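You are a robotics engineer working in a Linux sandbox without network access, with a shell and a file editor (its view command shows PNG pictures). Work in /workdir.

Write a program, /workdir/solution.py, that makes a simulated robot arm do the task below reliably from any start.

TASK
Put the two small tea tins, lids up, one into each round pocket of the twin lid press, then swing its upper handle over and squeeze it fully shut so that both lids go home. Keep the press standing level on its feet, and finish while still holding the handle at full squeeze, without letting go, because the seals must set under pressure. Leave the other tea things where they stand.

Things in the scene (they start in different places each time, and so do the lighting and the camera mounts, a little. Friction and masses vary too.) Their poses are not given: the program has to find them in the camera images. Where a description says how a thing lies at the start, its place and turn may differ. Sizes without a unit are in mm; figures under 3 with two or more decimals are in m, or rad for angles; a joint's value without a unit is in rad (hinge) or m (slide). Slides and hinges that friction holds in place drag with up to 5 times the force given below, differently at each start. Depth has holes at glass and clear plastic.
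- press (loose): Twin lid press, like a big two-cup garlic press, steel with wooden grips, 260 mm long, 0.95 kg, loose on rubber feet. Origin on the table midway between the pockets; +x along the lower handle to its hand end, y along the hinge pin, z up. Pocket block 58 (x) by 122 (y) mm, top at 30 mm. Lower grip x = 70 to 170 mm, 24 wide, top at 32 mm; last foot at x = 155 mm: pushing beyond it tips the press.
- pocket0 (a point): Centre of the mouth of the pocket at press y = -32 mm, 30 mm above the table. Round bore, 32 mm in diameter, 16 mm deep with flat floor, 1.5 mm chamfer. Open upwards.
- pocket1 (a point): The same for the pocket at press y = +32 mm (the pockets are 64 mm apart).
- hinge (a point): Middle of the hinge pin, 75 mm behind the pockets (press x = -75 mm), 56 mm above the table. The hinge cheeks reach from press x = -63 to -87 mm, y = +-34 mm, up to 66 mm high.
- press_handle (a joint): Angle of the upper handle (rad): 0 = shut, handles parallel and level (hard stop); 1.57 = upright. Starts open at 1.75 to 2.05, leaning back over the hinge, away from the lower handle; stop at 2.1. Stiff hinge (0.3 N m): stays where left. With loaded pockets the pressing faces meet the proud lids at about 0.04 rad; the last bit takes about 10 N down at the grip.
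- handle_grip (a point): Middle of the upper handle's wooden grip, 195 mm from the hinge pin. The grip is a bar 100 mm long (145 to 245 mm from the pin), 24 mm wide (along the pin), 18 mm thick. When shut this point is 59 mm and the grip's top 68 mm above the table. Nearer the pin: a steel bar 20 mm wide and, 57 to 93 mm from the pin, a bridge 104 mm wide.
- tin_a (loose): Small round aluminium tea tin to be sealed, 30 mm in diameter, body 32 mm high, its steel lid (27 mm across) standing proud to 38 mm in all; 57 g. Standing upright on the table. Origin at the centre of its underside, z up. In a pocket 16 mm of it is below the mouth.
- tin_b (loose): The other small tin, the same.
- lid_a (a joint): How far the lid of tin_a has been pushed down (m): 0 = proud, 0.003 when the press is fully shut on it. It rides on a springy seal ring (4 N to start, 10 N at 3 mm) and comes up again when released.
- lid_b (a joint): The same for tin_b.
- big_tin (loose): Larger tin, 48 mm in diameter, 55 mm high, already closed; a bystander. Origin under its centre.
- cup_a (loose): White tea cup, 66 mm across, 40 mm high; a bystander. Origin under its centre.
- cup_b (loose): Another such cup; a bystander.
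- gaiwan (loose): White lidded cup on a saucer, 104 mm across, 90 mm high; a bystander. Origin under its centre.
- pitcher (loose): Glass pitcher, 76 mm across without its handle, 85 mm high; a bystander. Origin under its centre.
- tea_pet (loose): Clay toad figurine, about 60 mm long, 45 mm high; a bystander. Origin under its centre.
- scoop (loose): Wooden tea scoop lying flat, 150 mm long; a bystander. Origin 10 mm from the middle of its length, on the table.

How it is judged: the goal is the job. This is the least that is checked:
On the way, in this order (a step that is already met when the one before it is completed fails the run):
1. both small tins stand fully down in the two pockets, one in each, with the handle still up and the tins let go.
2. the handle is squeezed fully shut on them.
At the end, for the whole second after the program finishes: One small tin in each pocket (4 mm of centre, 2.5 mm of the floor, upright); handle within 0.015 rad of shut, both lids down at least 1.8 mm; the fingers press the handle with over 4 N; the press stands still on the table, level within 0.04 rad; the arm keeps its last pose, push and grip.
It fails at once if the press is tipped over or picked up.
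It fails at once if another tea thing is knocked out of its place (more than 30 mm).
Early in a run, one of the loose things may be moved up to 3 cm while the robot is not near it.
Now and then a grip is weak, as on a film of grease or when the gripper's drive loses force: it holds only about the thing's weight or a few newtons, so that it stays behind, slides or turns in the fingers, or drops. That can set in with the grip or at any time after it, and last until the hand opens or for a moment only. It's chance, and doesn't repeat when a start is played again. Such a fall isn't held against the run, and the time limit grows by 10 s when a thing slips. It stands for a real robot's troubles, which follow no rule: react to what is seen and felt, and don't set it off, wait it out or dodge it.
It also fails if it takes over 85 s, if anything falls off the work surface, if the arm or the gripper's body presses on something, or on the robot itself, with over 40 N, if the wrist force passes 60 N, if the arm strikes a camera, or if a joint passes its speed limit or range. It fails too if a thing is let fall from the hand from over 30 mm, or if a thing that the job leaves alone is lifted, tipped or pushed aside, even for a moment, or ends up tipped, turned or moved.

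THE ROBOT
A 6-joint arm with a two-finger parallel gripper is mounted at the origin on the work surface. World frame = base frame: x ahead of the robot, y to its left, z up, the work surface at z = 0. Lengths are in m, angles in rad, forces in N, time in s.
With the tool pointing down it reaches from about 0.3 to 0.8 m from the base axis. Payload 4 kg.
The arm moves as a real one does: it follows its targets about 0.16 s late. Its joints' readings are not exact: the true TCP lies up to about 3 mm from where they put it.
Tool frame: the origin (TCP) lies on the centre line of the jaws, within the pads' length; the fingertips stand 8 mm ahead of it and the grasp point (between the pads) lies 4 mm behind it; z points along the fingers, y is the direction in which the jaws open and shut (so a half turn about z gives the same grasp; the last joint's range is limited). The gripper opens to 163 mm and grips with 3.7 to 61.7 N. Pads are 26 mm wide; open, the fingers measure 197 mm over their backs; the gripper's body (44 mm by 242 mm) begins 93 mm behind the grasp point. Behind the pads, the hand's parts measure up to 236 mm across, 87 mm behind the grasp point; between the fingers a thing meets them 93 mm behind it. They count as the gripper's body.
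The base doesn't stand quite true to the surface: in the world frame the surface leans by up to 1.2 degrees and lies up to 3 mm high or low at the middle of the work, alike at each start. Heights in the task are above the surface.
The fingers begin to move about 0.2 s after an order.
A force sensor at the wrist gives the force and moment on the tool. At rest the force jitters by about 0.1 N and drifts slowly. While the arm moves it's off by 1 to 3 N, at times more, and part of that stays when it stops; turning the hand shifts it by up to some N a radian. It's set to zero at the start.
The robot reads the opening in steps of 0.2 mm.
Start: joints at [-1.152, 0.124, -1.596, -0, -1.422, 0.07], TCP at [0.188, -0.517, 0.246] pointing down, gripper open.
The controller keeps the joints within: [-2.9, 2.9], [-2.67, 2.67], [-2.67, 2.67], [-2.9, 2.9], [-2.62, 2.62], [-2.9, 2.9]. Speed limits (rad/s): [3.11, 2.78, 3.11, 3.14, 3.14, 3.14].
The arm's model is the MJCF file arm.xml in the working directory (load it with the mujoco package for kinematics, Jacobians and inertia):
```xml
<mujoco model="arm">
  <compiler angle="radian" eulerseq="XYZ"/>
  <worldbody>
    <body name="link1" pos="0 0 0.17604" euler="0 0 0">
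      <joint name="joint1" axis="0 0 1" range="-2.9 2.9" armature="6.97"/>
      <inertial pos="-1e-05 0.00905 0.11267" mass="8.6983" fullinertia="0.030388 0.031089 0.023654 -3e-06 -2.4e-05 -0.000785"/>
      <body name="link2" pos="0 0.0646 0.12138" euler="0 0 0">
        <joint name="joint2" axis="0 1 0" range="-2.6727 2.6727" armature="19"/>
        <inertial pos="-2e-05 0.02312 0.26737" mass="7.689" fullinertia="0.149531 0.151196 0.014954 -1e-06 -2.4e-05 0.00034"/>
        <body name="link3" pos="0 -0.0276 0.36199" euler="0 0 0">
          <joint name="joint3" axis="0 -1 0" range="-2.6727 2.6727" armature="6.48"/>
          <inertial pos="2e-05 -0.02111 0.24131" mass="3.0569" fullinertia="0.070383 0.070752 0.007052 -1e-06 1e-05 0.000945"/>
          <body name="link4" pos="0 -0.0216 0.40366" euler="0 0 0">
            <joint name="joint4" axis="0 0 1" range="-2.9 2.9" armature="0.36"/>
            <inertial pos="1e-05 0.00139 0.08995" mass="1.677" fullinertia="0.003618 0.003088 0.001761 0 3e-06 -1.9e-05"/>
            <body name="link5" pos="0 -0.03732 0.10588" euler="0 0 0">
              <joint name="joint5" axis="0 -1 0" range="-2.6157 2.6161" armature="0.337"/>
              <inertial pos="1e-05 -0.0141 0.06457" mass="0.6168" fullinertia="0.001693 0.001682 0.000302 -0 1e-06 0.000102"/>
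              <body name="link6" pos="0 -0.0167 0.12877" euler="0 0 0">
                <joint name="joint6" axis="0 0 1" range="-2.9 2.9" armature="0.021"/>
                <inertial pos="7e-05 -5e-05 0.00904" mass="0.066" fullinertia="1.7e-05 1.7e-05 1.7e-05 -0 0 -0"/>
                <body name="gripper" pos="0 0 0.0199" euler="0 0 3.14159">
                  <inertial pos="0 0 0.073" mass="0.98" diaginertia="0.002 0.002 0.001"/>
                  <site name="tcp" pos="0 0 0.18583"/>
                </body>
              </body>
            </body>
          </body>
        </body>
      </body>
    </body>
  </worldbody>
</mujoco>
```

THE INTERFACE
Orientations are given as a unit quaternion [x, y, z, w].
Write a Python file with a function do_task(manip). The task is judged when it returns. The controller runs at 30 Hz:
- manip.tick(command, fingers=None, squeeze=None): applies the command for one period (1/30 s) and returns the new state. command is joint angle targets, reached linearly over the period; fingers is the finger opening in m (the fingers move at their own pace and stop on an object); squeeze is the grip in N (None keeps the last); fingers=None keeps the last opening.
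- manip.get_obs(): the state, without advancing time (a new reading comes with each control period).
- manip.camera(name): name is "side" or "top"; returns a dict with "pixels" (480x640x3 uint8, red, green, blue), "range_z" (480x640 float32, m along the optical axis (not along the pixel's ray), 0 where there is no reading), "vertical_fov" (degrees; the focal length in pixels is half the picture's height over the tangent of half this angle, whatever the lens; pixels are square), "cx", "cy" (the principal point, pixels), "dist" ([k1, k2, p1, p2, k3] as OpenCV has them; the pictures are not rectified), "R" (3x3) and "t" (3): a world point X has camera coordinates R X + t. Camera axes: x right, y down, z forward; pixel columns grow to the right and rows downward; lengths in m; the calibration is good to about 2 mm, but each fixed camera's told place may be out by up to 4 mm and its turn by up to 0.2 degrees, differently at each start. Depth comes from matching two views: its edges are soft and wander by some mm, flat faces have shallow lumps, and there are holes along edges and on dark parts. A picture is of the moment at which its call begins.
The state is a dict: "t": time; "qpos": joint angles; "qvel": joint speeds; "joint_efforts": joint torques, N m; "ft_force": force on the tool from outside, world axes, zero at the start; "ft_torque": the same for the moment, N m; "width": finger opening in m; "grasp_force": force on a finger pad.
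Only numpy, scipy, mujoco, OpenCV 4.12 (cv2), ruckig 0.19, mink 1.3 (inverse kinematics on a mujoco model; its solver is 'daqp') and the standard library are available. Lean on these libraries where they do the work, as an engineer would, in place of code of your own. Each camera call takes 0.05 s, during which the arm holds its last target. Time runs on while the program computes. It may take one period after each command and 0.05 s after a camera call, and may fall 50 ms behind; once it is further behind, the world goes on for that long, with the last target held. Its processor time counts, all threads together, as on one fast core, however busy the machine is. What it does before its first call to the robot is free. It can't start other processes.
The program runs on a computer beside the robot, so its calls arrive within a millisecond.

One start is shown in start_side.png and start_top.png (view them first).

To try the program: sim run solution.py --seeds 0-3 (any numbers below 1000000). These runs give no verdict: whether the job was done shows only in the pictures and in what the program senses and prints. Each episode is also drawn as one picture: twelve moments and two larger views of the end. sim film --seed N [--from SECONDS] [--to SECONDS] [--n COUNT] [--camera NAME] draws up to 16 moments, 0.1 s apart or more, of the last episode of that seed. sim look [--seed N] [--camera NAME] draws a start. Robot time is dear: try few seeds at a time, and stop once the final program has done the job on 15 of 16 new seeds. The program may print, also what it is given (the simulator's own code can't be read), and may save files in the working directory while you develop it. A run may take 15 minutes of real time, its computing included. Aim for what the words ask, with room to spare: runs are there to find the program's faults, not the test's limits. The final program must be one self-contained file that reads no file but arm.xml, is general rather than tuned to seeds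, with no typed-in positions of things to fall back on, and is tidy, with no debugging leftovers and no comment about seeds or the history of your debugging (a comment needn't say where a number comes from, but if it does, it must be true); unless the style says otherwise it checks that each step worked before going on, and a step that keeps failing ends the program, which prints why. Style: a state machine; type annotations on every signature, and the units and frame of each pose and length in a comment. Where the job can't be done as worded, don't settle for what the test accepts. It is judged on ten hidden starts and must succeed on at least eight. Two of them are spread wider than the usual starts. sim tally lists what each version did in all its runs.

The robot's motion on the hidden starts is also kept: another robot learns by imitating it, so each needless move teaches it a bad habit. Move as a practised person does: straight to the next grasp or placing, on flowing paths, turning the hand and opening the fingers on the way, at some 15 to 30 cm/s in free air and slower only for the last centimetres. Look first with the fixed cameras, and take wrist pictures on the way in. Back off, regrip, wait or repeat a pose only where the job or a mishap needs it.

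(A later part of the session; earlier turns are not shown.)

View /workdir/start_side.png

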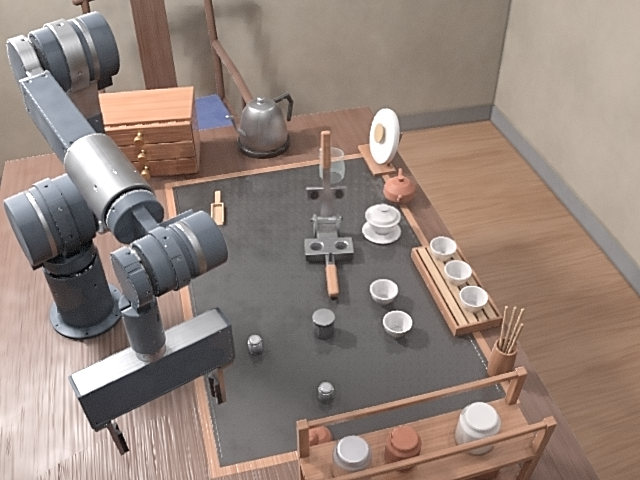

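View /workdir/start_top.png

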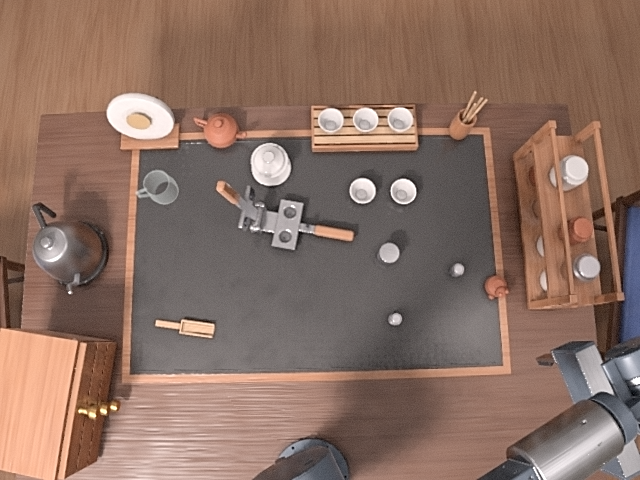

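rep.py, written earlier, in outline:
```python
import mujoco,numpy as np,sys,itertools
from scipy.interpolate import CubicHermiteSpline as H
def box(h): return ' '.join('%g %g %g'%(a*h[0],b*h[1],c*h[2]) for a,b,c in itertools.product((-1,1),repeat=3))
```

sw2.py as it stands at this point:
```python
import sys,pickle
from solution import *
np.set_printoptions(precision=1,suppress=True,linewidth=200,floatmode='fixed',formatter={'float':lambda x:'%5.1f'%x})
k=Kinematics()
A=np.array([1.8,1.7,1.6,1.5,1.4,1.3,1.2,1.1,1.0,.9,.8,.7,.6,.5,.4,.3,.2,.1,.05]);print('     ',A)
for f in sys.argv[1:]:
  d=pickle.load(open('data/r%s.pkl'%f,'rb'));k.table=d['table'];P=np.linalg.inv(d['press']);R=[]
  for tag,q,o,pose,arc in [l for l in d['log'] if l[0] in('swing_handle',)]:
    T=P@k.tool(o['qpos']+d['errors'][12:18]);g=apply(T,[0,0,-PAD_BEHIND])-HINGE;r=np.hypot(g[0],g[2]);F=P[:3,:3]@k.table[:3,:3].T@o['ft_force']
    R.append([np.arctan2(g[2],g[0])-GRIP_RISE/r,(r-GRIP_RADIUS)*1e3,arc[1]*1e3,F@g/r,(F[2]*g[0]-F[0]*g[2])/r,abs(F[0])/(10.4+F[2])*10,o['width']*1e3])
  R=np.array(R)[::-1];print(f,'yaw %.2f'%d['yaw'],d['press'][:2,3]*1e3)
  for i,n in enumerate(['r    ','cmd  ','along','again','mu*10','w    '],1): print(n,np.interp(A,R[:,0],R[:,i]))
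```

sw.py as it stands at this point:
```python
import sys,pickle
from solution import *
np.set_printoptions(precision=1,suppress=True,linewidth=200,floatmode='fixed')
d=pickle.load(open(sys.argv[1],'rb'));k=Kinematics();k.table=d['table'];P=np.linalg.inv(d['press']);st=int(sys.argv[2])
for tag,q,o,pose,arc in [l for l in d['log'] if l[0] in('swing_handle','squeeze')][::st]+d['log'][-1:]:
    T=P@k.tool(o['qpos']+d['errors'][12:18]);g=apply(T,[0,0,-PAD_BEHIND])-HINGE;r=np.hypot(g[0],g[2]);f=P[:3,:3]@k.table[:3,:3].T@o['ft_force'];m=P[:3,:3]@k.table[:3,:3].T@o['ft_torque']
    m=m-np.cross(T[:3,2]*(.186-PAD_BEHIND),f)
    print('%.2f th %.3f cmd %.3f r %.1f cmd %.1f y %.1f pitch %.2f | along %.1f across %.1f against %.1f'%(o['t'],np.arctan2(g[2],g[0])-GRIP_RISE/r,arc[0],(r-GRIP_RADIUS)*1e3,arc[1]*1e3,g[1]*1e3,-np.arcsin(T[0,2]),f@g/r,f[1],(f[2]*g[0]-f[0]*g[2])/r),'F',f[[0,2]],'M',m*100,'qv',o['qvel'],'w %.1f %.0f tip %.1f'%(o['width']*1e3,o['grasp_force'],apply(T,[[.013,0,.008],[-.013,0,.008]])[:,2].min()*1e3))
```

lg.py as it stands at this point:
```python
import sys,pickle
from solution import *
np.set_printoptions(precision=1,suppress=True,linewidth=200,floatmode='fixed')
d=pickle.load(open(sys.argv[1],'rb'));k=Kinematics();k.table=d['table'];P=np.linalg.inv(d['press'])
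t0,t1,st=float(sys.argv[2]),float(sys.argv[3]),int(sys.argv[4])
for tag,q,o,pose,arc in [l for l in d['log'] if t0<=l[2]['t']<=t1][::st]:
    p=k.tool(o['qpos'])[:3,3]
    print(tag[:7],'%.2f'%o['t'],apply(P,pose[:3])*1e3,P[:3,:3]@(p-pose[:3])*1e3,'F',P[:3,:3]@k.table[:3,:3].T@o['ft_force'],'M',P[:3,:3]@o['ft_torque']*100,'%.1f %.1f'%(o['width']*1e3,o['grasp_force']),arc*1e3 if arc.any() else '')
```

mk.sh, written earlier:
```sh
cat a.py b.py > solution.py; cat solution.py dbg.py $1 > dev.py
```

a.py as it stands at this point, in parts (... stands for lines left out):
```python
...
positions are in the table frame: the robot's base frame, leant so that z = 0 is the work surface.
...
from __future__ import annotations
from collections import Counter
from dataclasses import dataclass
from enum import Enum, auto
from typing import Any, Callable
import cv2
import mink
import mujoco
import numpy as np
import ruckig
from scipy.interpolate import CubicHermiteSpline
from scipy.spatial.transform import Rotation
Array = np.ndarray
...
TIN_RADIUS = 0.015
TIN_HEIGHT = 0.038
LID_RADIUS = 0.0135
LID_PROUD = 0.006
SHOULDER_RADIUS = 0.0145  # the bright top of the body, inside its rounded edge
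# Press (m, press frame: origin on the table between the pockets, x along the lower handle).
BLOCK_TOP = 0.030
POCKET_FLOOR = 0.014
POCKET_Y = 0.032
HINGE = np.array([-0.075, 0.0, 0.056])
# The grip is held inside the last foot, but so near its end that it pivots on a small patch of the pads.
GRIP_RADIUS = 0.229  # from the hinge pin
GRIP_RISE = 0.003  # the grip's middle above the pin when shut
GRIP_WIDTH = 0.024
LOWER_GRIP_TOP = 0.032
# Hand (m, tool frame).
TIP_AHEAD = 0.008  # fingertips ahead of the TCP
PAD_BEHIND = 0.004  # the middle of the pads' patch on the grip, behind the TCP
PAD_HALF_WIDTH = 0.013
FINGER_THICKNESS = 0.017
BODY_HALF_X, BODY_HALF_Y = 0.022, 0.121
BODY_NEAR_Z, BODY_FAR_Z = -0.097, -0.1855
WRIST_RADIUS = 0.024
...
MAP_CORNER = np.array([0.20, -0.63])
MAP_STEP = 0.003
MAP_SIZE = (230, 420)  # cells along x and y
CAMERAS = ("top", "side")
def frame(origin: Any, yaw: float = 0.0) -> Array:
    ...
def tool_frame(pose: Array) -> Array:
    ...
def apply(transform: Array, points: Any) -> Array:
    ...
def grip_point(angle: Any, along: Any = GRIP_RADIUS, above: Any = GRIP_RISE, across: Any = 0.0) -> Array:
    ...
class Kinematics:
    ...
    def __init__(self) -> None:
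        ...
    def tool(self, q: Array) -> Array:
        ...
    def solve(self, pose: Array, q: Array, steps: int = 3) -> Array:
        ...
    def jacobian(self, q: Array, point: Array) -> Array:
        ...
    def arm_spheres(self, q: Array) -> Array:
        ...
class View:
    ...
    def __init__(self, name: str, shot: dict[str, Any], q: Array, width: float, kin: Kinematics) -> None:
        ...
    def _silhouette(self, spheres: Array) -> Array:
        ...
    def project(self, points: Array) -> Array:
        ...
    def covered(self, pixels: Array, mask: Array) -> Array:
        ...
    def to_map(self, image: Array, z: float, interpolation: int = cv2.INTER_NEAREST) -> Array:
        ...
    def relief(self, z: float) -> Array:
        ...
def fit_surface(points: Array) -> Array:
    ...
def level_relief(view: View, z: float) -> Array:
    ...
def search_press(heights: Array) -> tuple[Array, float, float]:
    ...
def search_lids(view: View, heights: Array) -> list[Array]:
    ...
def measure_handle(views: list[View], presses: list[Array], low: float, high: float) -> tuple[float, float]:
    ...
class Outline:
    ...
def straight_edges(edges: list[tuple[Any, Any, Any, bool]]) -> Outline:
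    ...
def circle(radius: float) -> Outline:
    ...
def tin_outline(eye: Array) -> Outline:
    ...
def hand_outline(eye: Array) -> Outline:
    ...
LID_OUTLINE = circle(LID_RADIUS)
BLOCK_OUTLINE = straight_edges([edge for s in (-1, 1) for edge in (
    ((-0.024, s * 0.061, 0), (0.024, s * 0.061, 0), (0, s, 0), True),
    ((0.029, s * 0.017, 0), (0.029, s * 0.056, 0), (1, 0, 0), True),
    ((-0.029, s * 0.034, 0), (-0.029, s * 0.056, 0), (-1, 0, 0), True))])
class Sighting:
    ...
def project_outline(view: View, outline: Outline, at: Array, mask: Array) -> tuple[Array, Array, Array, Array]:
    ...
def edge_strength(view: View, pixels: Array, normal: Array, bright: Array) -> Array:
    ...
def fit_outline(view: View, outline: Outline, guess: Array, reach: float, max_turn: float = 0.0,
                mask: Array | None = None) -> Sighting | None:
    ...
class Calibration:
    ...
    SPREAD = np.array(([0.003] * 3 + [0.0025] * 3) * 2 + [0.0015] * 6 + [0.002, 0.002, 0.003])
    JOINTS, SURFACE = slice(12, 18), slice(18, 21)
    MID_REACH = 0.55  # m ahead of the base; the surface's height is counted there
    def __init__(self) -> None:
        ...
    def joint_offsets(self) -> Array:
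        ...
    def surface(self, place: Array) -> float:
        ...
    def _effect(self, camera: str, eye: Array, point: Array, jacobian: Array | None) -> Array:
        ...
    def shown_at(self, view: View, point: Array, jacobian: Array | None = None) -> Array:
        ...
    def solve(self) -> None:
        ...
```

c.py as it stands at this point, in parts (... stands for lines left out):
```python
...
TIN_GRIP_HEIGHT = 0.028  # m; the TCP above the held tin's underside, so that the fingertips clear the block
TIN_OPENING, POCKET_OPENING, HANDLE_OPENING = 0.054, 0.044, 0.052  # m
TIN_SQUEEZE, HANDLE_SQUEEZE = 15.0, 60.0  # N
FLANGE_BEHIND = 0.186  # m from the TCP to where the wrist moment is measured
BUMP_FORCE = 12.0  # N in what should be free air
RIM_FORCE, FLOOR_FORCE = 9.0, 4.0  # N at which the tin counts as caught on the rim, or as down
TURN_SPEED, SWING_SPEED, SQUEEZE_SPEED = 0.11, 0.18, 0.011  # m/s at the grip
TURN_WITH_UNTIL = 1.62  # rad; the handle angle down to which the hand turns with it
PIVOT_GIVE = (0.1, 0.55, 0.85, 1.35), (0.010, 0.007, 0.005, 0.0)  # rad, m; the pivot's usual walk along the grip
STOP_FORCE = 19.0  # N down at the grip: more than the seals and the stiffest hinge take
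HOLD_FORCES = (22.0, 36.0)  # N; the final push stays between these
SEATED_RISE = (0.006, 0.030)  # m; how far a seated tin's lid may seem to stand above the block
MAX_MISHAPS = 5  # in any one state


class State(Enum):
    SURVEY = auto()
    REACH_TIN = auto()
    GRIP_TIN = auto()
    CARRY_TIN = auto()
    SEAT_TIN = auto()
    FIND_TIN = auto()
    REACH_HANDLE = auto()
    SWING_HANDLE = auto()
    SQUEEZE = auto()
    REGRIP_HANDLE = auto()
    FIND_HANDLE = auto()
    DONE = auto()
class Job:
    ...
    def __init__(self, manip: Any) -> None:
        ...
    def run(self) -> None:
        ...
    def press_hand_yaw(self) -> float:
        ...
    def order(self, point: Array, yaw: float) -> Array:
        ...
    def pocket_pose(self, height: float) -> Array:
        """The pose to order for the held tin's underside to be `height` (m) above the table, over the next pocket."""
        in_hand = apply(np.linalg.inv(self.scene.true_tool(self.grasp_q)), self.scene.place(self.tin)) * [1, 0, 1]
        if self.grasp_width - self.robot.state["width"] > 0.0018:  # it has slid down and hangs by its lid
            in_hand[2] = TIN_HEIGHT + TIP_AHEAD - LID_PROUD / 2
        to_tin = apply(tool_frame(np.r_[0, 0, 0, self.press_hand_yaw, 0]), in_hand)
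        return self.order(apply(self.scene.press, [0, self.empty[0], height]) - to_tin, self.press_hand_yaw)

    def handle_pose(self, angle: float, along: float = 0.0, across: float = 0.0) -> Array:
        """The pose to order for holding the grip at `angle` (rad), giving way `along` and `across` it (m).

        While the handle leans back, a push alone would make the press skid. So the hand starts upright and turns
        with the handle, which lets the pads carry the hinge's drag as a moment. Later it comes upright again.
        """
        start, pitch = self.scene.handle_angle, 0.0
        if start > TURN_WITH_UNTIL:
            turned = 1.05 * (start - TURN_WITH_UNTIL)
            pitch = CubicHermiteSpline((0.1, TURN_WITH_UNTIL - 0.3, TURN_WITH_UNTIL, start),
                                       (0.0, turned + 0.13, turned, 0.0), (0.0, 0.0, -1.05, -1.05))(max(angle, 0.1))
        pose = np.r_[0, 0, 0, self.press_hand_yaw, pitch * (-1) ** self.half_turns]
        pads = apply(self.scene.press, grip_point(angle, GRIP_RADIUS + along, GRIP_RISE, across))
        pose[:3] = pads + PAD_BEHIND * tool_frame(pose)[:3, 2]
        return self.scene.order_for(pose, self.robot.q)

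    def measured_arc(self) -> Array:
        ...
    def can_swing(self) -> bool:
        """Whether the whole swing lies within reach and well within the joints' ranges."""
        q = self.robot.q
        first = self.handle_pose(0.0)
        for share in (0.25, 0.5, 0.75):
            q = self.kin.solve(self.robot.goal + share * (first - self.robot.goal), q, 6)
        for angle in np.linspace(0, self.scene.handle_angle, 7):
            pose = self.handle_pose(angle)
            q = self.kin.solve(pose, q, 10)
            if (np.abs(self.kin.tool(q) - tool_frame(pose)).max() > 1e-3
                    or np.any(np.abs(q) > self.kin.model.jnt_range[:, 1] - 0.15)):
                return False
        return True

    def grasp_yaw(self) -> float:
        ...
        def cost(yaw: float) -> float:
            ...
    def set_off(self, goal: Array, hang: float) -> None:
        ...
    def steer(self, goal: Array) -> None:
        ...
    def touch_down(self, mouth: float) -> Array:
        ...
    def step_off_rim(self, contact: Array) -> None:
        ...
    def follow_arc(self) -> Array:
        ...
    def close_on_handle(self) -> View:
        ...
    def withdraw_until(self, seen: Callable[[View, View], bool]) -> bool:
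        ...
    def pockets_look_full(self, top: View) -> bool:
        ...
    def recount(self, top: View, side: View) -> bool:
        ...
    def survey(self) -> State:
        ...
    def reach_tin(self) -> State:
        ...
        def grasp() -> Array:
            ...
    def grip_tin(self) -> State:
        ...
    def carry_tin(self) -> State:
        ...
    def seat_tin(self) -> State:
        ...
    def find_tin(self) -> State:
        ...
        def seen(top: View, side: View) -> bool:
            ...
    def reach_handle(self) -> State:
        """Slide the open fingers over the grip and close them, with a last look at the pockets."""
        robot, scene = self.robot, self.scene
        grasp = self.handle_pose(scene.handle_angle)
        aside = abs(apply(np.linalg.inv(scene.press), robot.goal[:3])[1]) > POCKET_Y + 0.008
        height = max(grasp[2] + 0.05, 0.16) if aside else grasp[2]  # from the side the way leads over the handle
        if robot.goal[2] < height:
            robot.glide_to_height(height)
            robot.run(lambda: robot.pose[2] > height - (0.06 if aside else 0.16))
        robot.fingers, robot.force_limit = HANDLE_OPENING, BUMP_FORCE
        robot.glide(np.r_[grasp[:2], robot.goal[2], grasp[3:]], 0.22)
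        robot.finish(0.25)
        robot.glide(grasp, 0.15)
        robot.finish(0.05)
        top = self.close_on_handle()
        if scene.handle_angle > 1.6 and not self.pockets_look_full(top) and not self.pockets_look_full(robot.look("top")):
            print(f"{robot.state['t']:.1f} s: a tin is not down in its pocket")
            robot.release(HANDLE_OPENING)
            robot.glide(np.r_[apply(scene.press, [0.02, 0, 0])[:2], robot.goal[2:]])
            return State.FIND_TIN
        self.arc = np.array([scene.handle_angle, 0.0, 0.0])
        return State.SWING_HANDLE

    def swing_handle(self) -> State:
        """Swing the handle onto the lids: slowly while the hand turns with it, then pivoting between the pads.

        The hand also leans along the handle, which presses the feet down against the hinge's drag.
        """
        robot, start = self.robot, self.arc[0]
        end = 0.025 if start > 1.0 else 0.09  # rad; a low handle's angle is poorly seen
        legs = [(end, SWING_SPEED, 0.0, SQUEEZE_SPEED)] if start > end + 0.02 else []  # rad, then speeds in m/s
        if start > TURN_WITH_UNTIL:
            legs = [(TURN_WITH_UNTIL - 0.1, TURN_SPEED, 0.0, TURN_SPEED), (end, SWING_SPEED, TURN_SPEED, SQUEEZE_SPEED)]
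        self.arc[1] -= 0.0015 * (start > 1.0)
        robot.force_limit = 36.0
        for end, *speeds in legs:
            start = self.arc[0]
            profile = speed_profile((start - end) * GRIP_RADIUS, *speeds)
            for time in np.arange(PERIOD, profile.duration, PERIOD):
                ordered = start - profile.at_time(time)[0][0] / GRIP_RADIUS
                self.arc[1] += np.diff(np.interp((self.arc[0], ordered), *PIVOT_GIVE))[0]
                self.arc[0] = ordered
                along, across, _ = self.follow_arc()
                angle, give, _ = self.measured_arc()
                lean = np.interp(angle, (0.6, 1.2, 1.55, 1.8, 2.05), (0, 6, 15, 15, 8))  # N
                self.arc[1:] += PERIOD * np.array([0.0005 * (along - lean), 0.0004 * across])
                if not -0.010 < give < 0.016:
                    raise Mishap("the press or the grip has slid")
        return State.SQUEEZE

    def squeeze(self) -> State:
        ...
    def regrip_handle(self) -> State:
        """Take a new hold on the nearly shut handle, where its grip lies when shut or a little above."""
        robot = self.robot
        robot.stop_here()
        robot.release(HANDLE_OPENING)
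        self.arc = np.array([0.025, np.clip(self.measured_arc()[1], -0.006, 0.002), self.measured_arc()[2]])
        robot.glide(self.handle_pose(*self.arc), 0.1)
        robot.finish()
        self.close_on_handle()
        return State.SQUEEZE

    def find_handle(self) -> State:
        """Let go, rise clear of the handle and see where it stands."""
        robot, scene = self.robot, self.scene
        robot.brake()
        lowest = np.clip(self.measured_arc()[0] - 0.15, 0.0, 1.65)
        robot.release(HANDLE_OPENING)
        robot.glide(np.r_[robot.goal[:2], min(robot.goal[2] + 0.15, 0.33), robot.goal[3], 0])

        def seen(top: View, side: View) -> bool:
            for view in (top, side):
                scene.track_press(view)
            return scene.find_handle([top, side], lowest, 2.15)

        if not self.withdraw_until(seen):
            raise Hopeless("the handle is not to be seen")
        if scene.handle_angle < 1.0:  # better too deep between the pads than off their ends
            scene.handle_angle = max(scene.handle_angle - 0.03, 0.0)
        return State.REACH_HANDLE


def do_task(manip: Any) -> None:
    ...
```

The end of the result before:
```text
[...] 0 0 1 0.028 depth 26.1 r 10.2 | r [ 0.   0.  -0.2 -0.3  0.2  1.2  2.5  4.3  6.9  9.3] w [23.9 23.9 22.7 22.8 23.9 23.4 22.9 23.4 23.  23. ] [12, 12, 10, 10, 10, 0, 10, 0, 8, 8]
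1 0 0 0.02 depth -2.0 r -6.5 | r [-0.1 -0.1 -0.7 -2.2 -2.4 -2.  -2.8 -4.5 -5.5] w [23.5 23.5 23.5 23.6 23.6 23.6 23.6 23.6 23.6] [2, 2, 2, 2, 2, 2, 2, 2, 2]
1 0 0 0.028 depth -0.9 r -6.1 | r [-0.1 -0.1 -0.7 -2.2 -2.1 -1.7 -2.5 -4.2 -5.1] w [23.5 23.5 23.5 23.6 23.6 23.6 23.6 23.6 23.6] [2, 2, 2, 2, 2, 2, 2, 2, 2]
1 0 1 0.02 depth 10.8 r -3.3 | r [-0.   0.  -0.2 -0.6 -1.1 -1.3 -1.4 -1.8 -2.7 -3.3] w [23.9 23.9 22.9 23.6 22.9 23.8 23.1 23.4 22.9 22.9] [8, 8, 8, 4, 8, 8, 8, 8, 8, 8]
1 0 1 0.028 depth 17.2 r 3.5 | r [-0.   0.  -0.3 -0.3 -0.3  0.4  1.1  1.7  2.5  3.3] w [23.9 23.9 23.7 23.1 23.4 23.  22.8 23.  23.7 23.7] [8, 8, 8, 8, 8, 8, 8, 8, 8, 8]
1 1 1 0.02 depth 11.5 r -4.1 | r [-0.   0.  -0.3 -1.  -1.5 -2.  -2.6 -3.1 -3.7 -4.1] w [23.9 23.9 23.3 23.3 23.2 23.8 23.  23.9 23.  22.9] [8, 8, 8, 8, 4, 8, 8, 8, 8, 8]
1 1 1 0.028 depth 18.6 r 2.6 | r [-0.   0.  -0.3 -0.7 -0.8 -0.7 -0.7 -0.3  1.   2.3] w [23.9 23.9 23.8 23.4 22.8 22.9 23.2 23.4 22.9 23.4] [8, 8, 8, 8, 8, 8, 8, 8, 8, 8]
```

```bash
cd /workdir && cat > rep2.py <<'E'
from rep import *
L0=lambda t:np.interp(t,(.3,1.2,1.55,1.8,2.05),(12,16,15,12,8))
L1=lambda t:np.interp(t,(.6,1.2,1.55,1.8,2.05),(0,6,15,15,8))
L2=lambda t:np.interp(t,(.6,1.2,1.55,1.8,2.05),(0,4,8,6,4))
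tilt=lambda a:-max(a-1.6,0)
half=lambda a:np.interp(a,(.1,1.2,1.62,1.95),(0,.2,.13,-.2))
early=lambda a:np.interp(a,(.1,1.0,1.55,1.62,1.95),(0,0,.35,.33,0))
late=lambda a:np.interp(a,(.1,.6,1.55,1.62,1.95),(0,.35,.35,.33,0))
for nm,kw in dict(base={},L1=dict(lean=L1),L2=dict(lean=L2),nohump=dict(hump=0),tilt=dict(pitchf=tilt),tiltL2=dict(pitchf=tilt,lean=L2),half=dict(pitchf=half),early=dict(pitchf=early),late=dict(pitchf=late),offm=dict(off=-.005),offp=dict(off=.005),o24=dict(over=.024),o40=dict(over=.04),o16=dict(over=.016),sq40=dict(sq=40)).items():
  for pm,mc in((0,0),(1,1)):
    print('%8s'%nm,pm,end=' ');run(pm,0,multi=mc,**kw)
E
python rep2.py | cut -d'|' -f1 | paste - -
```

```text
    base 0 depth 26.1 r 10.2 	    base 1 depth 17.2 r 3.5 
      L1 0 depth 24.1 r 12.8 	      L1 1 depth 19.6 r 6.8 
      L2 0 depth 23.8 r 12.9 	      L2 1 depth 15.9 r 5.7 
  nohump 0 depth 29.9 r 14.9 	  nohump 1 depth 17.6 r 3.8 
    tilt 0 depth 26.2 r 7.1 	    tilt 1 depth 26.7 r 8.3 
  tiltL2 0 depth 24.3 r 10.1 	  tiltL2 1 depth 16.7 r 6.4 
    half 0 depth 26.3 r 8.2 	    half 1 depth 19.1 r 5.0 
   early 0 depth 27.2 r 9.9 	   early 1 depth 17.2 r 3.2 
    late 0 depth 26.6 r 11.9 	    late 1 depth 21.2 r 4.0 
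    offm 0 depth 23.6 r 6.6 	    offm 1 depth 14.3 r 0.5 
    offp 0 depth 28.6 r 13.1 	    offp 1 depth 19.1 r 5.3 
     o24 0 depth 22.4 r 6.1 	     o24 1 depth 13.7 r -0.3 
     o40 0 depth 39.0 r 21.9 	     o40 1 depth 27.4 r 12.3 
     o16 0 depth 14.7 r -0.3 	     o16 1 depth 7.6 r -6.5 
    sq40 0 depth 27.8 r 10.2 	    sq40 1 depth 17.9 r 2.3
```

```bash
cd /workdir && cat >> hx.py <<'E'
    hp=job.handle_pose
    def handle_pose(a,*r):
        p=hp(a,*r);t=tool_frame(p)
        p[:3]+=OFF*t[:3,0]*(-1)**job.half_turns
        return p
    job.handle_pose=handle_pose
E
cat > exp.sh <<'E'
(cat hx.py; echo "OFF=0;$1") > hy.py; sh mk.sh hy.py; echo "== $1"; sim run dev.py --seeds $2 | grep -E "swing F|s, |slid|Stop|rror"; python sw2.py $3 | tail -6
E
sh exp.sh "OFF=-.006;GRIP_RADIUS=0.231;PIVOT_GIVE=(0.1,1.35),(0.008,0)" 4 3116
```

```text
== OFF=-.006;GRIP_RADIUS=0.231;PIVOT_GIVE=(0.1,1.35),(0.008,0)
seed 4: ran (13.32 s, 0.2 s of it while the program computed)
      swing F max 26.7 med 14.4 arc [-58.6  16.3  -0.9] meas [-46.6   5.6  -0.3] rises [] turns 0 th 1.91 F [-5.4 -1.1 24.9] press [582.  174.1] -1.97
r     [  4.7   4.5   4.5   4.2   3.4   2.8   2.3   2.1   2.1   2.3   3.1   4.0   5.0   5.8   6.5   7.0   7.0   6.4   6.4]
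cmd   [ -2.6  -3.6  -4.2  -4.4  -3.5  -2.4  -1.1   0.5   2.3   4.2   5.7   7.0   8.3   9.6  11.1  12.6  13.6  14.2  14.4]
along [  3.8   8.8  11.2  15.2  15.5  17.3  19.0  22.5  24.2  22.5  11.9  12.6  12.6  14.1  13.9  11.7   9.7   6.8   5.0]
again [  3.0   1.5   3.8   8.6   8.5   8.0   6.9   7.7   7.1   6.7   8.2   6.9   7.5   6.7   5.7   6.8   5.6   4.6   4.5]
mu*10 [  2.8   1.4   2.0   3.0   2.2   1.1   0.2   0.9   2.0   2.6   0.9   2.1   2.5   3.9   4.9   4.4   4.6   4.0   3.0]
w     [ 23.8  23.8  23.8  23.8  23.8  23.8  23.8  23.7  23.6  23.6  23.6  23.5  23.4  23.4  23.4  23.4  23.3  23.3  23.3]
```

```bash
cd /workdir && sh exp.sh "OFF=-.007;GRIP_RADIUS=0.234;PIVOT_GIVE=(0.1,.55,.85,1.35),(0.017,.013,.008,0)" 4 3116; python sw.py data/r3116.pkl 4 | cut -c1-120
```

```text
== OFF=-.007;GRIP_RADIUS=0.234;PIVOT_GIVE=(0.1,.55,.85,1.35),(0.017,.013,.008,0)
seed 4: ran (12.98 s, 0.2 s of it while the program computed)
      swing F max 18.8 med 11.4 arc [-41.1  15.5  -1.2] meas [-37.2   8.9   0.4] rises [] turns 0 th 1.91 F [-5.1  7.6 28.4] press [582.  174.1] -1.97
r     [  8.1   7.9   7.8   7.5   6.7   6.2   5.8   5.8   6.1   6.6   7.7   8.9  10.1  11.3  12.2  12.9  13.1  12.5  12.6]
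cmd   [ -2.7  -3.7  -4.3  -4.2  -2.3  -0.5   1.3   3.2   5.3   7.6   9.7  11.4  12.7  13.9  15.3  16.9  18.0  18.6  18.8]
along [  4.1   8.8  11.3  15.6  12.9  11.1   9.3  11.7  14.8  14.8   5.0   7.2   6.6   9.0  10.9   9.9   9.5   5.8   3.7]
again [  2.9   1.4   3.5   8.1   7.8   7.9   6.9   7.0   6.6   6.7   7.7   6.8   7.3   6.4   5.2   6.2   5.2   4.2   3.9]
mu*10 [  2.7   1.4   1.8   2.7   2.3   2.1   1.5   0.5   0.8   1.4   1.1   0.5   0.6   2.3   4.1   3.9   4.7   3.5   2.3]
w     [ 23.8  23.8  23.8  23.8  23.8  23.8  23.8  23.8  23.6  23.6  23.6  23.6  23.4  23.4  23.3  23.3  23.3  23.3  23.3]
5.48 th 1.938 cmd 1.911 r 7.8 cmd -1.5 y 0.2 pitch 0.00 | along -0.3 across 0.5 against -0.6 F [ 0.7 -0.1] M [ 20.1 -14.
5.62 th 1.940 cmd 1.895 r 7.8 cmd -2.1 y 0.3 pitch 0.00 | along 9.0 across -0.5 against -2.5 F [-1.0  9.3] M [ -3.4 -37.
5.75 th 1.938 cmd 1.840 r 7.8 cmd -2.1 y -0.8 pitch 0.02 | along 14.5 across 3.2 against 0.4 F [-5.7 13.3] M [ 14.8 -93.
5.88 th 1.898 cmd 1.777 r 7.9 cmd -1.9 y -1.2 pitch 0.07 | along 9.7 across 3.2 against 1.7 F [-4.9  8.6] M [ 32.5 -72.3
6.02 th 1.830 cmd 1.715 r 8.1 cmd -2.4 y -1.6 pitch 0.13 | along 4.1 across 2.8 against 2.7 F [-3.7  3.3] M [ 50.6 -55.8
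6.15 th 1.767 cmd 1.652 r 8.0 cmd -3.1 y -1.4 pitch 0.20 | along 4.5 across 2.9 against 2.9 F [-3.8  3.8] M [ 38.6 -66.2
6.28 th 1.705 cmd 1.589 r 7.9 cmd -3.7 y -1.0 pitch 0.27 | along 8.6 across 2.1 against 1.4 F [-2.7  8.3] M [ 32.7 -76.0
6.42 th 1.642 cmd 1.527 r 7.8 cmd -4.0 y -0.8 pitch 0.33 | along 10.3 across 2.8 against 2.1 F [-2.9 10.1] M [ -4.9 -79.
6.55 th 1.581 cmd 1.455 r 7.8 cmd -4.3 y -0.6 pitch 0.38 | along 12.0 across 2.2 against 4.6 F [-4.8 11.9] M [-22.9 -35.
6.68 th 1.519 cmd 1.357 r 7.6 cmd -4.5 y -0.2 pitch 0.42 | along 13.9 across -0.0 against 7.5 F [-7.0 14.2] M [-7.9 67.9
6.82 th 1.428 cmd 1.254 r 6.9 cmd -2.8 y 0.0 pitch 0.44 | along 13.7 across -1.2 against 8.3 F [-6.4 14.7] M [ 0.8 57.8 
6.95 th 1.327 cmd 1.152 r 6.3 cmd -1.1 y 0.5 pitch 0.44 | along 12.6 across -3.5 against 8.7 F [-5.6 14.2] M [-29.3  33.
7.08 th 1.232 cmd 1.049 r 5.9 cmd 0.8 y 0.3 pitch 0.43 | along 8.8 across -1.6 against 7.3 F [-4.1 10.7] M [-9.0 58.4 36
7.22 th 1.128 cmd 0.947 r 5.8 cmd 2.6 y 0.4 pitch 0.40 | along 11.5 across -1.9 against 6.7 F [-1.3 13.2] M [-18.4  65.9
7.35 th 1.023 cmd 0.844 r 6.0 cmd 4.8 y 0.6 pitch 0.36 | along 14.2 across -2.1 against 7.1 F [ 1.2 15.8] M [-32.7  54.9
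7.48 th 0.917 cmd 0.741 r 6.5 cmd 7.2 y 0.8 pitch 0.31 | along 16.1 across -3.3 against 7.1 F [ 3.9 17.1] M [-18.7  50.4
7.62 th 0.812 cmd 0.639 r 7.5 cmd 9.5 y 0.3 pitch 0.25 | along 5.2 across 1.9 against 7.4 F [-1.8  8.8] M [ 0.4 46.4 16.
7.75 th 0.707 cmd 0.536 r 8.8 cmd 11.3 y 0.7 pitch 0.20 | along 6.9 across 2.3 against 6.7 F [0.8 9.6] M [-15.9  48.1  1
7.88 th 0.595 cmd 0.434 r 10.2 cmd 12.7 y 1.2 pitch 0.15 | along 6.4 across 1.0 against 7.4 F [1.0 9.8] M [-41.6  26.1  
8.02 th 0.483 cmd 0.331 r 11.4 cmd 14.1 y 1.4 pitch 0.10 | along 10.2 across -2.1 against 6.7 F [ 5.8 10.7] M [ 7.6 40.0
8.15 th 0.375 cmd 0.229 r 12.4 cmd 15.7 y 1.5 pitch 0.05 | along 12.3 across -0.3 against 5.7 F [ 9.2 10.0] M [-9.2 59.5
8.28 th 0.268 cmd 0.127 r 13.1 cmd 17.3 y 1.6 pitch 0.02 | along 9.7 across 0.7 against 6.2 F [7.6 8.6] M [-2.1 21.9 11.
8.42 th 0.163 cmd 0.051 r 12.7 cmd 18.2 y 1.0 pitch 0.01 | along 8.9 across 0.2 against 4.8 F [7.9 6.3] M [32.7 43.0  3.
8.55 th 0.079 cmd 0.027 r 12.5 cmd 18.7 y 0.2 pitch 0.01 | along 4.1 across 2.6 against 3.9 F [3.7 4.3] M [26.1 46.6  0.
8.68 th 0.044 cmd 0.022 r 12.8 cmd 18.9 y 0.2 pitch 0.01 | along -2.5 across 1.1 against 4.6 F [-2.7  4.4] M [ 3.1 51.5 
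8.82 th 0.034 cmd 0.016 r 13.0 cmd 18.6 y 0.3 pitch 0.01 | along -7.1 across -3.0 against 4.8 F [-7.3  4.4] M [ 3.0 55.2
8.95 th 0.027 cmd 0.010 r 13.0 cmd 18.4 y 0.3 pitch 0.01 | along -3.3 across -1.2 against 5.0 F [-3.5  4.9] M [-0.1 45.9
9.08 th 0.019 cmd 0.003 r 13.2 cmd 18.2 y 0.3 pitch 0.01 | along -6.5 across -2.1 against 5.1 F [-6.6  4.9] M [ 5.0 55.2
9.22 th 0.011 cmd -0.003 r 13.3 cmd 17.9 y 0.3 pitch 0.00 | along -5.5 across -1.6 against 5.1 F [-5.6  5.0] M [ 0.9 50.
9.35 th 0.005 cmd -0.009 r 13.4 cmd 17.7 y 0.3 pitch 0.00 | along -5.7 across -2.2 against 5.1 F [-5.7  5.0] M [ 6.1 52.
9.48 th -0.002 cmd -0.016 r 13.5 cmd 17.5 y 0.3 pitch 0.00 | along -5.3 across -1.6 against 5.1 F [-5.4  5.0] M [-0.2 49
9.62 th -0.010 cmd -0.022 r 13.6 cmd 17.2 y 0.3 pitch 0.00 | along -5.5 across -1.6 against 4.9 F [-5.6  4.9] M [ 2.5 54
9.75 th -0.016 cmd -0.028 r 13.7 cmd 17.0 y 0.3 pitch 0.00 | along -5.9 across -1.8 against 4.9 F [-5.9  4.9] M [-0.4 53
9.88 th -0.024 cmd -0.034 r 13.7 cmd 16.8 y 0.3 pitch 0.00 | along -5.1 across -1.8 against 5.0 F [-5.0  5.0] M [ 9.4 57
10.02 th -0.030 cmd -0.041 r 13.8 cmd 16.6 y 0.3 pitch 0.00 | along -5.6 across -2.0 against 4.8 F [-5.5  4.9] M [ 4.9 5
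10.15 th -0.036 cmd -0.047 r 13.9 cmd 16.3 y 0.4 pitch 0.00 | along -6.3 across -4.6 against 18.6 F [-5.8 18.7] M [ 0.9 
10.28 th -0.037 cmd -0.041 r 13.9 cmd 16.1 y 0.4 pitch 0.00 | along -5.9 across -7.3 against 28.1 F [-5.2 28.3] M [-6.1 
10.42 th -0.037 cmd -0.041 r 13.9 cmd 15.8 y 0.4 pitch 0.00 | along -5.9 across -7.6 against 28.1 F [-5.2 28.3] M [-3.7 
10.55 th -0.037 cmd -0.041 r 13.9 cmd 15.6 y 0.4 pitch 0.00 | along -5.8 across -7.6 against 28.4 F [-5.1 28.5] M [-6.1 
11.58 th -0.037 cmd -0.041 r 13.9 cmd 15.5 y 0.4 pitch 0.00 | along -4.6 across -7.6 against 28.0 F [-3.9 28.1] M [-4.0
```

```bash
cd /workdir && python - <<'E'
s=open('a.py').read()
s=s.replace("""# The grip is held inside the last foot, but so near its end that it pivots on a small patch of the pads.
GRIP_RADIUS = 0.229  # from the hinge pin""","""# The grip is taken near its end: held deeper, it would pivot so far up the pads that the fingertips met the lower grip.
GRIP_RADIUS = 0.233  # from the hinge pin""")
open('a.py','w').write(s)
s=open('c.py').read()
s=s.replace("(0.010, 0.007, 0.005, 0.0)","(0.007, 0.006, 0.004, 0.0)")
s=s.replace('''    def handle_pose(self,''','''    def first_hold(self) -> Array:
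        """Where to take the grip, in the terms of `handle_pose`: a raised one towards its back, a low one deep."""
        angle = self.scene.handle_angle
        return np.array([max(angle + np.interp(angle, (0.8, 1.3), (-0.02, 0.02)), 0), -np.interp(angle, *PIVOT_GIVE), 0])

    def handle_pose(self,''')
s=s.replace("start, pitch = self.scene.handle_angle, 0.0","start, pitch = self.first_hold()[0], 0.0")
s=s.replace("np.linspace(0, self.scene.handle_angle, 7)","np.linspace(0, self.first_hold()[0], 7)")
s=s.replace("grasp = self.handle_pose(scene.handle_angle)","self.arc = self.first_hold()\n        grasp = self.handle_pose(*self.arc)")
s=s.replace("        self.arc = np.array([scene.handle_angle, 0.0, 0.0])\n","")
s=s.replace("end = 0.025 if start > 1.0","end = 0.005 if start > 1.3")
s=s.replace("np.clip(self.measured_arc()[1], -0.006, 0.002)","-PIVOT_GIVE[1][0]")
s=s.replace("""        if scene.handle_angle < 1.0:  # better too deep between the pads than off their ends
            scene.handle_angle = max(scene.handle_angle - 0.03, 0.0)
""","")
s=s.replace("if not -0.010 < give < 0.016:","if abs(give) > 0.014:")
open('c.py','w').write(s)
E
cat > hd.py <<'E'
def HOOK(job,sp):
    r=job.robot;tk=r.tick;st=dict(t0=None,n=0,open=0)
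    def tick(*a):
        if sp.tag=='carry_tin' and st['n']<len(DROPS):
            if st['t0'] is None: st['t0']=r.state['t']
            if r.state['t']>st['t0']+DROPS[st['n']]: st['n']+=1;st['t0']=None;st['open']=8;print('  inject %.1f'%r.state['t'],r.pose[:3]*1e3)
        if st['open']:
            st['open']-=1;r.fingers=.031 if st['open'] else 0.
        if sp.tag!='carry_tin': st['t0']=None
        tk(*a)
    r.tick=tick
E
(cat hd.py; echo "DROPS=[1.0,1.5]") > hy.py; sh mk.sh hy.py; sim run dev.py --seeds 9-10
```

```text
seed 9: stopped at 9.07 s: the force at the wrist passed 60 N (9.07 s, 0.21 s of it while the program computed)
  peaks (forces smoothed over 0.04 s; joint_speed as a share of its limit): {'wrist_N': 67.52, 'joint_speed': 0.31}
  printed:
    3.6 s, CARRY_TIN: the thing has left the fingers
      inject 6.6 [ 497.6 -216.7  114.9]
    7.2 s, CARRY_TIN: the thing has left the fingers
    9.1 s, REACH_TIN: the hand met something
    survey@0.1 reach_tin@0.1 grip_tin@2.7 carry_tin@3.2 find_tin@3.6 reach_tin@4.2 grip_tin@5.1 carry_tin@5.6 find_tin@7.2 reach_tin@7.7 find_tin@9.1 end 9.1
      swing F max 0.0 med 0.0 arc [0. 0. 0.] meas [ 42.5 -46.6  42.6] rises [None, None] turns 0 th 1.98 F [-26.7  15.3 115.8] press [462.3 -49.1] -1.83
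      over
    data/r76043.pkl
seed 10: stopped at 26.08 s: the program stopped with an error, or used up its computing time (26.08 s, 0.2 s of it while the program computed)
  peaks (forces smoothed over 0.04 s; joint_speed as a share of its limit): {'wrist_N': 30.08, 'joint_speed': 0.36}
  printed:
    Traceback (most recent call last):
      File "/workdir/dev.py", line 1402, in do_task
        _pk.dump(dict(log=sp.log,shots=sp.shots,table=job.kin.table,press=job.scene.press,yaw=job.scene.press_yaw,errors=cal.errors,places=cal.places,hand=[(vars(s),p,J) for s,p,J in cal.hand],things={n:{c:vars(s) for c,s in d.items()} for n,d in cal.things.items()}),open(name,'wb'))
        ~~~~~~~~^^^^^^^^^^^^^^^^^^^^^^^^^^^^^^^^^^^^^^^^^^^^^^^^^^^^^^^^^^^^^^^^^^^^^^^^^^^^^^^^^^^^^^^^^^^^^^^^^^^^^^^^^^^^^^^^^^^^^^^^^^^^^^^^^^^^^^^^^^^^^^^^^^^^^^^^^^^^^^^^^^^^^^^^^^^^^^^^^^^^^^^^^^^^^^^^^^^^^^^^^^^^^^^^^^^^^^^^^^^^^^^^^^^^^^^^^^^^^^^^^^^^^^^^^^^^^^^^^^^^^^^^^^^^
    OSError: [Errno 27] File too large
      inject 3.6 [ 433.8 -276.1  113.7]
    4.2 s, CARRY_TIN: the thing has left the fingers
      inject 8.3 [627.1 -43.5 113.7]
    8.9 s, CARRY_TIN: the thing has left the fingers
      touch depth 16.9 w 28.5>28.5 lat [0.1 0. ] Flat 2.2
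    DONE
    survey@0.1 reach_tin@0.1 grip_tin@2.2 carry_tin@2.6 find_tin@4.2 reach_tin@4.7 grip_tin@6.3 carry_tin@6.8 find_tin@8.9 reach_tin@11.4 grip_tin@13.6 carry_tin@14.0 seat_tin@16.1 reach_handle@17.8 swing_handle@19.9 squeeze@23.1 end 25.0
      swing F max 19.6 med 11.5 arc [-58.7   8.9  -3.7] meas [-38.3   5.5   0.1] rises [None, None, None, None, None, None, None, None, 15, -11, 16, -13, 13, 19] turns 0 th 1.92 F [-5.1 -0.9 27.2] press [663.3 -41.3] -1.77
      1s later [-4.8 -0.8 29.8] 0.02343 59.94288682937622
      slid [0.3 1.  0. ] -0.005 0.93
    data/r69971.pkl
seed 9 drawn, picture: /workdir/pics/film_34_9.png
seed 10 drawn, picture: /workdir/pics/film_34_10.png
2 run
```

```bash
cd /workdir && sim film --seed 9 --from 6.6 --to 9.1 --n 12 --camera side; python lg.py data/r76043.pkl 6.5 9.2 2 | cut -c1-150; sim film --seed 10 --from 8.2 --to 10.5 --n 8 --camera side
```

```text
picture: /workdir/pics/part_1_9.png
carry_t 6.51 [177.0  95.0 113.3] [40.5 28.5  4.2] F [-0.9  1.5 -0.6] M [ 0.9 -0.5 -0.7] 28.5 15.0 
carry_t 6.58 [160.7  83.5 113.3] [40.7 28.5  4.5] F [-0.2 -0.3 -0.6] M [ 1.0  0.6 -0.8] 28.5 15.0 
carry_t 6.64 [138.3  67.6 113.3] [46.9 32.8  4.7] F [-0.9 -0.7 -0.8] M [ 0.3  0.8 -0.6] 28.5 15.0 
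carry_t 6.76 [115.8  51.7 113.3] [40.3 28.1  4.9] F [ 0.6 -0.2 -1.1] M [-2.7  2.1 -0.8] 28.5 15.0 
carry_t 6.83 [ 99.5  40.1 113.3] [41.1 29.0  5.1] F [ 0.3  0.7 -0.1] M [ 1.7 -1.0 -0.5] 29.2 0.1 
carry_t 6.89 [ 83.2  28.6 113.3] [41.2 29.4  5.1] F [ 0.3  0.2 -0.5] M [ 2.2  0.6 -0.8] 30.5 0.0 
carry_t 6.96 [ 66.8  17.0 113.3] [41.1 29.3  5.0] F [ 1.1 -0.2  0.3] M [ 0.8  1.4 -0.8] 30.9 0.0 
carry_t 7.03 [ 50.6   5.5 113.3] [41.0 29.2  4.9] F [ 0.8  0.0 -0.8] M [ 0.5  0.7 -1.6] 31.0 0.0 
carry_t 7.09 [ 35.2  -5.4 113.3] [39.9 28.7  5.0] F [ 1.2  0.3 -0.6] M [ 0.4  1.4 -1.0] 31.0 0.0 
carry_t 7.16 [ 21.9 -14.8 113.3] [37.0 26.8  5.0] F [ 1.4  0.4 -0.3] M [-0.2  2.7 -0.7] 24.3 0.0 
find_ti 7.22 [ 12.5 -21.5 113.3] [31.0 22.8  5.0] F [-0.1  0.0 -0.4] M [-1.6  4.0 -0.7] 12.7 0.0 
find_ti 7.29 [  8.4 -24.3 113.3] [21.6 16.3  5.1] F [ 0.9 -0.1 -0.4] M [-3.4  7.8 -0.6] 3.3 0.0 
find_ti 7.36 [  7.7 -24.8 113.3] [12.3  9.9  5.3] F [ 0.7 -0.5 -0.0] M [-5.5  8.1 -1.2] 0.8 0.0 
find_ti 7.42 [  7.7 -24.8 113.3] [6.0 5.7 5.1] F [-0.1 -1.2  0.1] M [-3.9  6.8 -0.8] 0.5 0.0 
find_ti 7.49 [  7.7 -24.8 113.3] [3.1 3.5 4.2] F [ 0.7 -0.7 -0.2] M [-1.8  4.8 -0.4] 0.5 0.0 
find_ti 7.56 [  7.7 -24.8 113.3] [2.0 2.7 3.3] F [ 0.6 -0.5 -0.2] M [-0.1  1.6 -0.4] 2.6 0.0 
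find_ti 7.62 [  7.7 -24.8 113.3] [1.6 2.2 2.6] F [ 0.5 -0.3 -0.0] M [ 1.2  1.2 -0.6] 12.7 0.0 
reach_t 7.79 [  8.1 -24.6 113.3] [0.6 0.6 0.8] F [ 0.6 -0.1 -0.2] M [ 1.6  1.0 -0.5] 44.4 0.0 
reach_t 7.91 [ 11.5 -22.5 112.8] [-3.0 -1.8  0.8] F [ 0.6 -0.2 -0.2] M [ 0.8  0.1 -0.5] 53.1 0.0 
reach_t 7.97 [ 17.5 -18.8 112.0] [-9.0 -5.5  1.2] F [-0.1 -0.2  0.3] M [1.1 4.5 0.2] 53.8 0.0 
reach_t 8.04 [ 26.8 -12.8 110.7] [-16.2 -11.2   1.0] F [-0.5 -0.4 -0.3] M [-3.2  6.8 -0.7] 54.0 0.0 
reach_t 8.11 [ 39.0  -5.0 109.0] [-23.2 -16.5   1.4] F [-0.3 -1.4 -0.2] M [-4.4  7.0 -0.2] 54.0 0.0 
reach_t 8.18 [ 53.1   3.9 107.0] [-28.9 -19.6   2.5] F [ 0.1 -0.6 -0.3] M [-1.6  5.1 -0.3] 54.0 0.0 
reach_t 8.24 [ 67.8  13.3 104.9] [-32.6 -21.2   3.5] F [-0.1  0.8 -0.1] M [-0.1  3.5 -0.2] 54.0 0.0 
reach_t 8.31 [ 81.7  22.2 103.0] [-33.8 -21.6   3.7] F [0.2 0.2 0.9] M [ 0.5  2.5 -1.0] 54.0 0.0 
reach_t 8.43 [101.0  34.4 100.3] [-28.6 -18.1   2.4] F [ 1.3  0.2 -1.1] M [ 5.9 -6.9  0.3] 54.0 0.0 
reach_t 8.49 [107.6  38.5  99.3] [-23.0 -14.7   1.0] F [ 1.0 -0.2  0.3] M [ 4.3 -3.4  0.4] 54.0 0.0 
reach_t 8.56 [110.9  40.6  98.1] [-16.2 -10.6   0.4] F [ 1.3 -0.1  0.3] M [ 3.7 -5.3  1.1] 54.0 0.0 
reach_t 8.62 [112.0  41.3  94.9] [-9.7 -6.5  2.3] F [ 0.9 -0.2 -0.4] M [ 5.1 -3.9 -0.4] 54.0 0.0 
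reach_t 8.69 [112.1  41.4  88.8] [-4.8 -3.1  7.3] F [ 0.6 -0.1 -0.1] M [ 4.9 -4.5  0.3] 54.0 0.0 
reach_t 8.76 [112.1  41.4  80.7] [-2.4 -1.0 13.3] F [ 0.6 -0.7  0.2] M [-0.1 -2.6 -0.1] 54.0 0.0 
reach_t 8.82 [112.1  41.4  72.0] [-1.6  1.3 18.8] F [ 0.8 -0.1  0.3] M [2.2 0.0 0.1] 54.0 0.0 
reach_t 8.89 [112.1  41.4  63.4] [-1.3  2.9 21.9] F [-0.2  1.1  0.9] M [ 4.2  0.2 -0.7] 54.0 0.0 
reach_t 8.96 [112.1  41.4  54.7] [-1.1  2.5 22.0] F [ 0.3 -0.6 -0.6] M [ 2.0  1.1 -0.3] 54.0 0.0 
reach_t 9.03 [112.1  41.4  46.1] [-1.0  1.2 20.8] F [ 0.8 -0.7 -0.6] M [ 0.7  0.7 -0.4] 54.0 0.0 
picture: /workdir/pics/part_2_10.png
```

View /workdir/pics/part_1_9.png

View /workdir/pics/film_34_10.png

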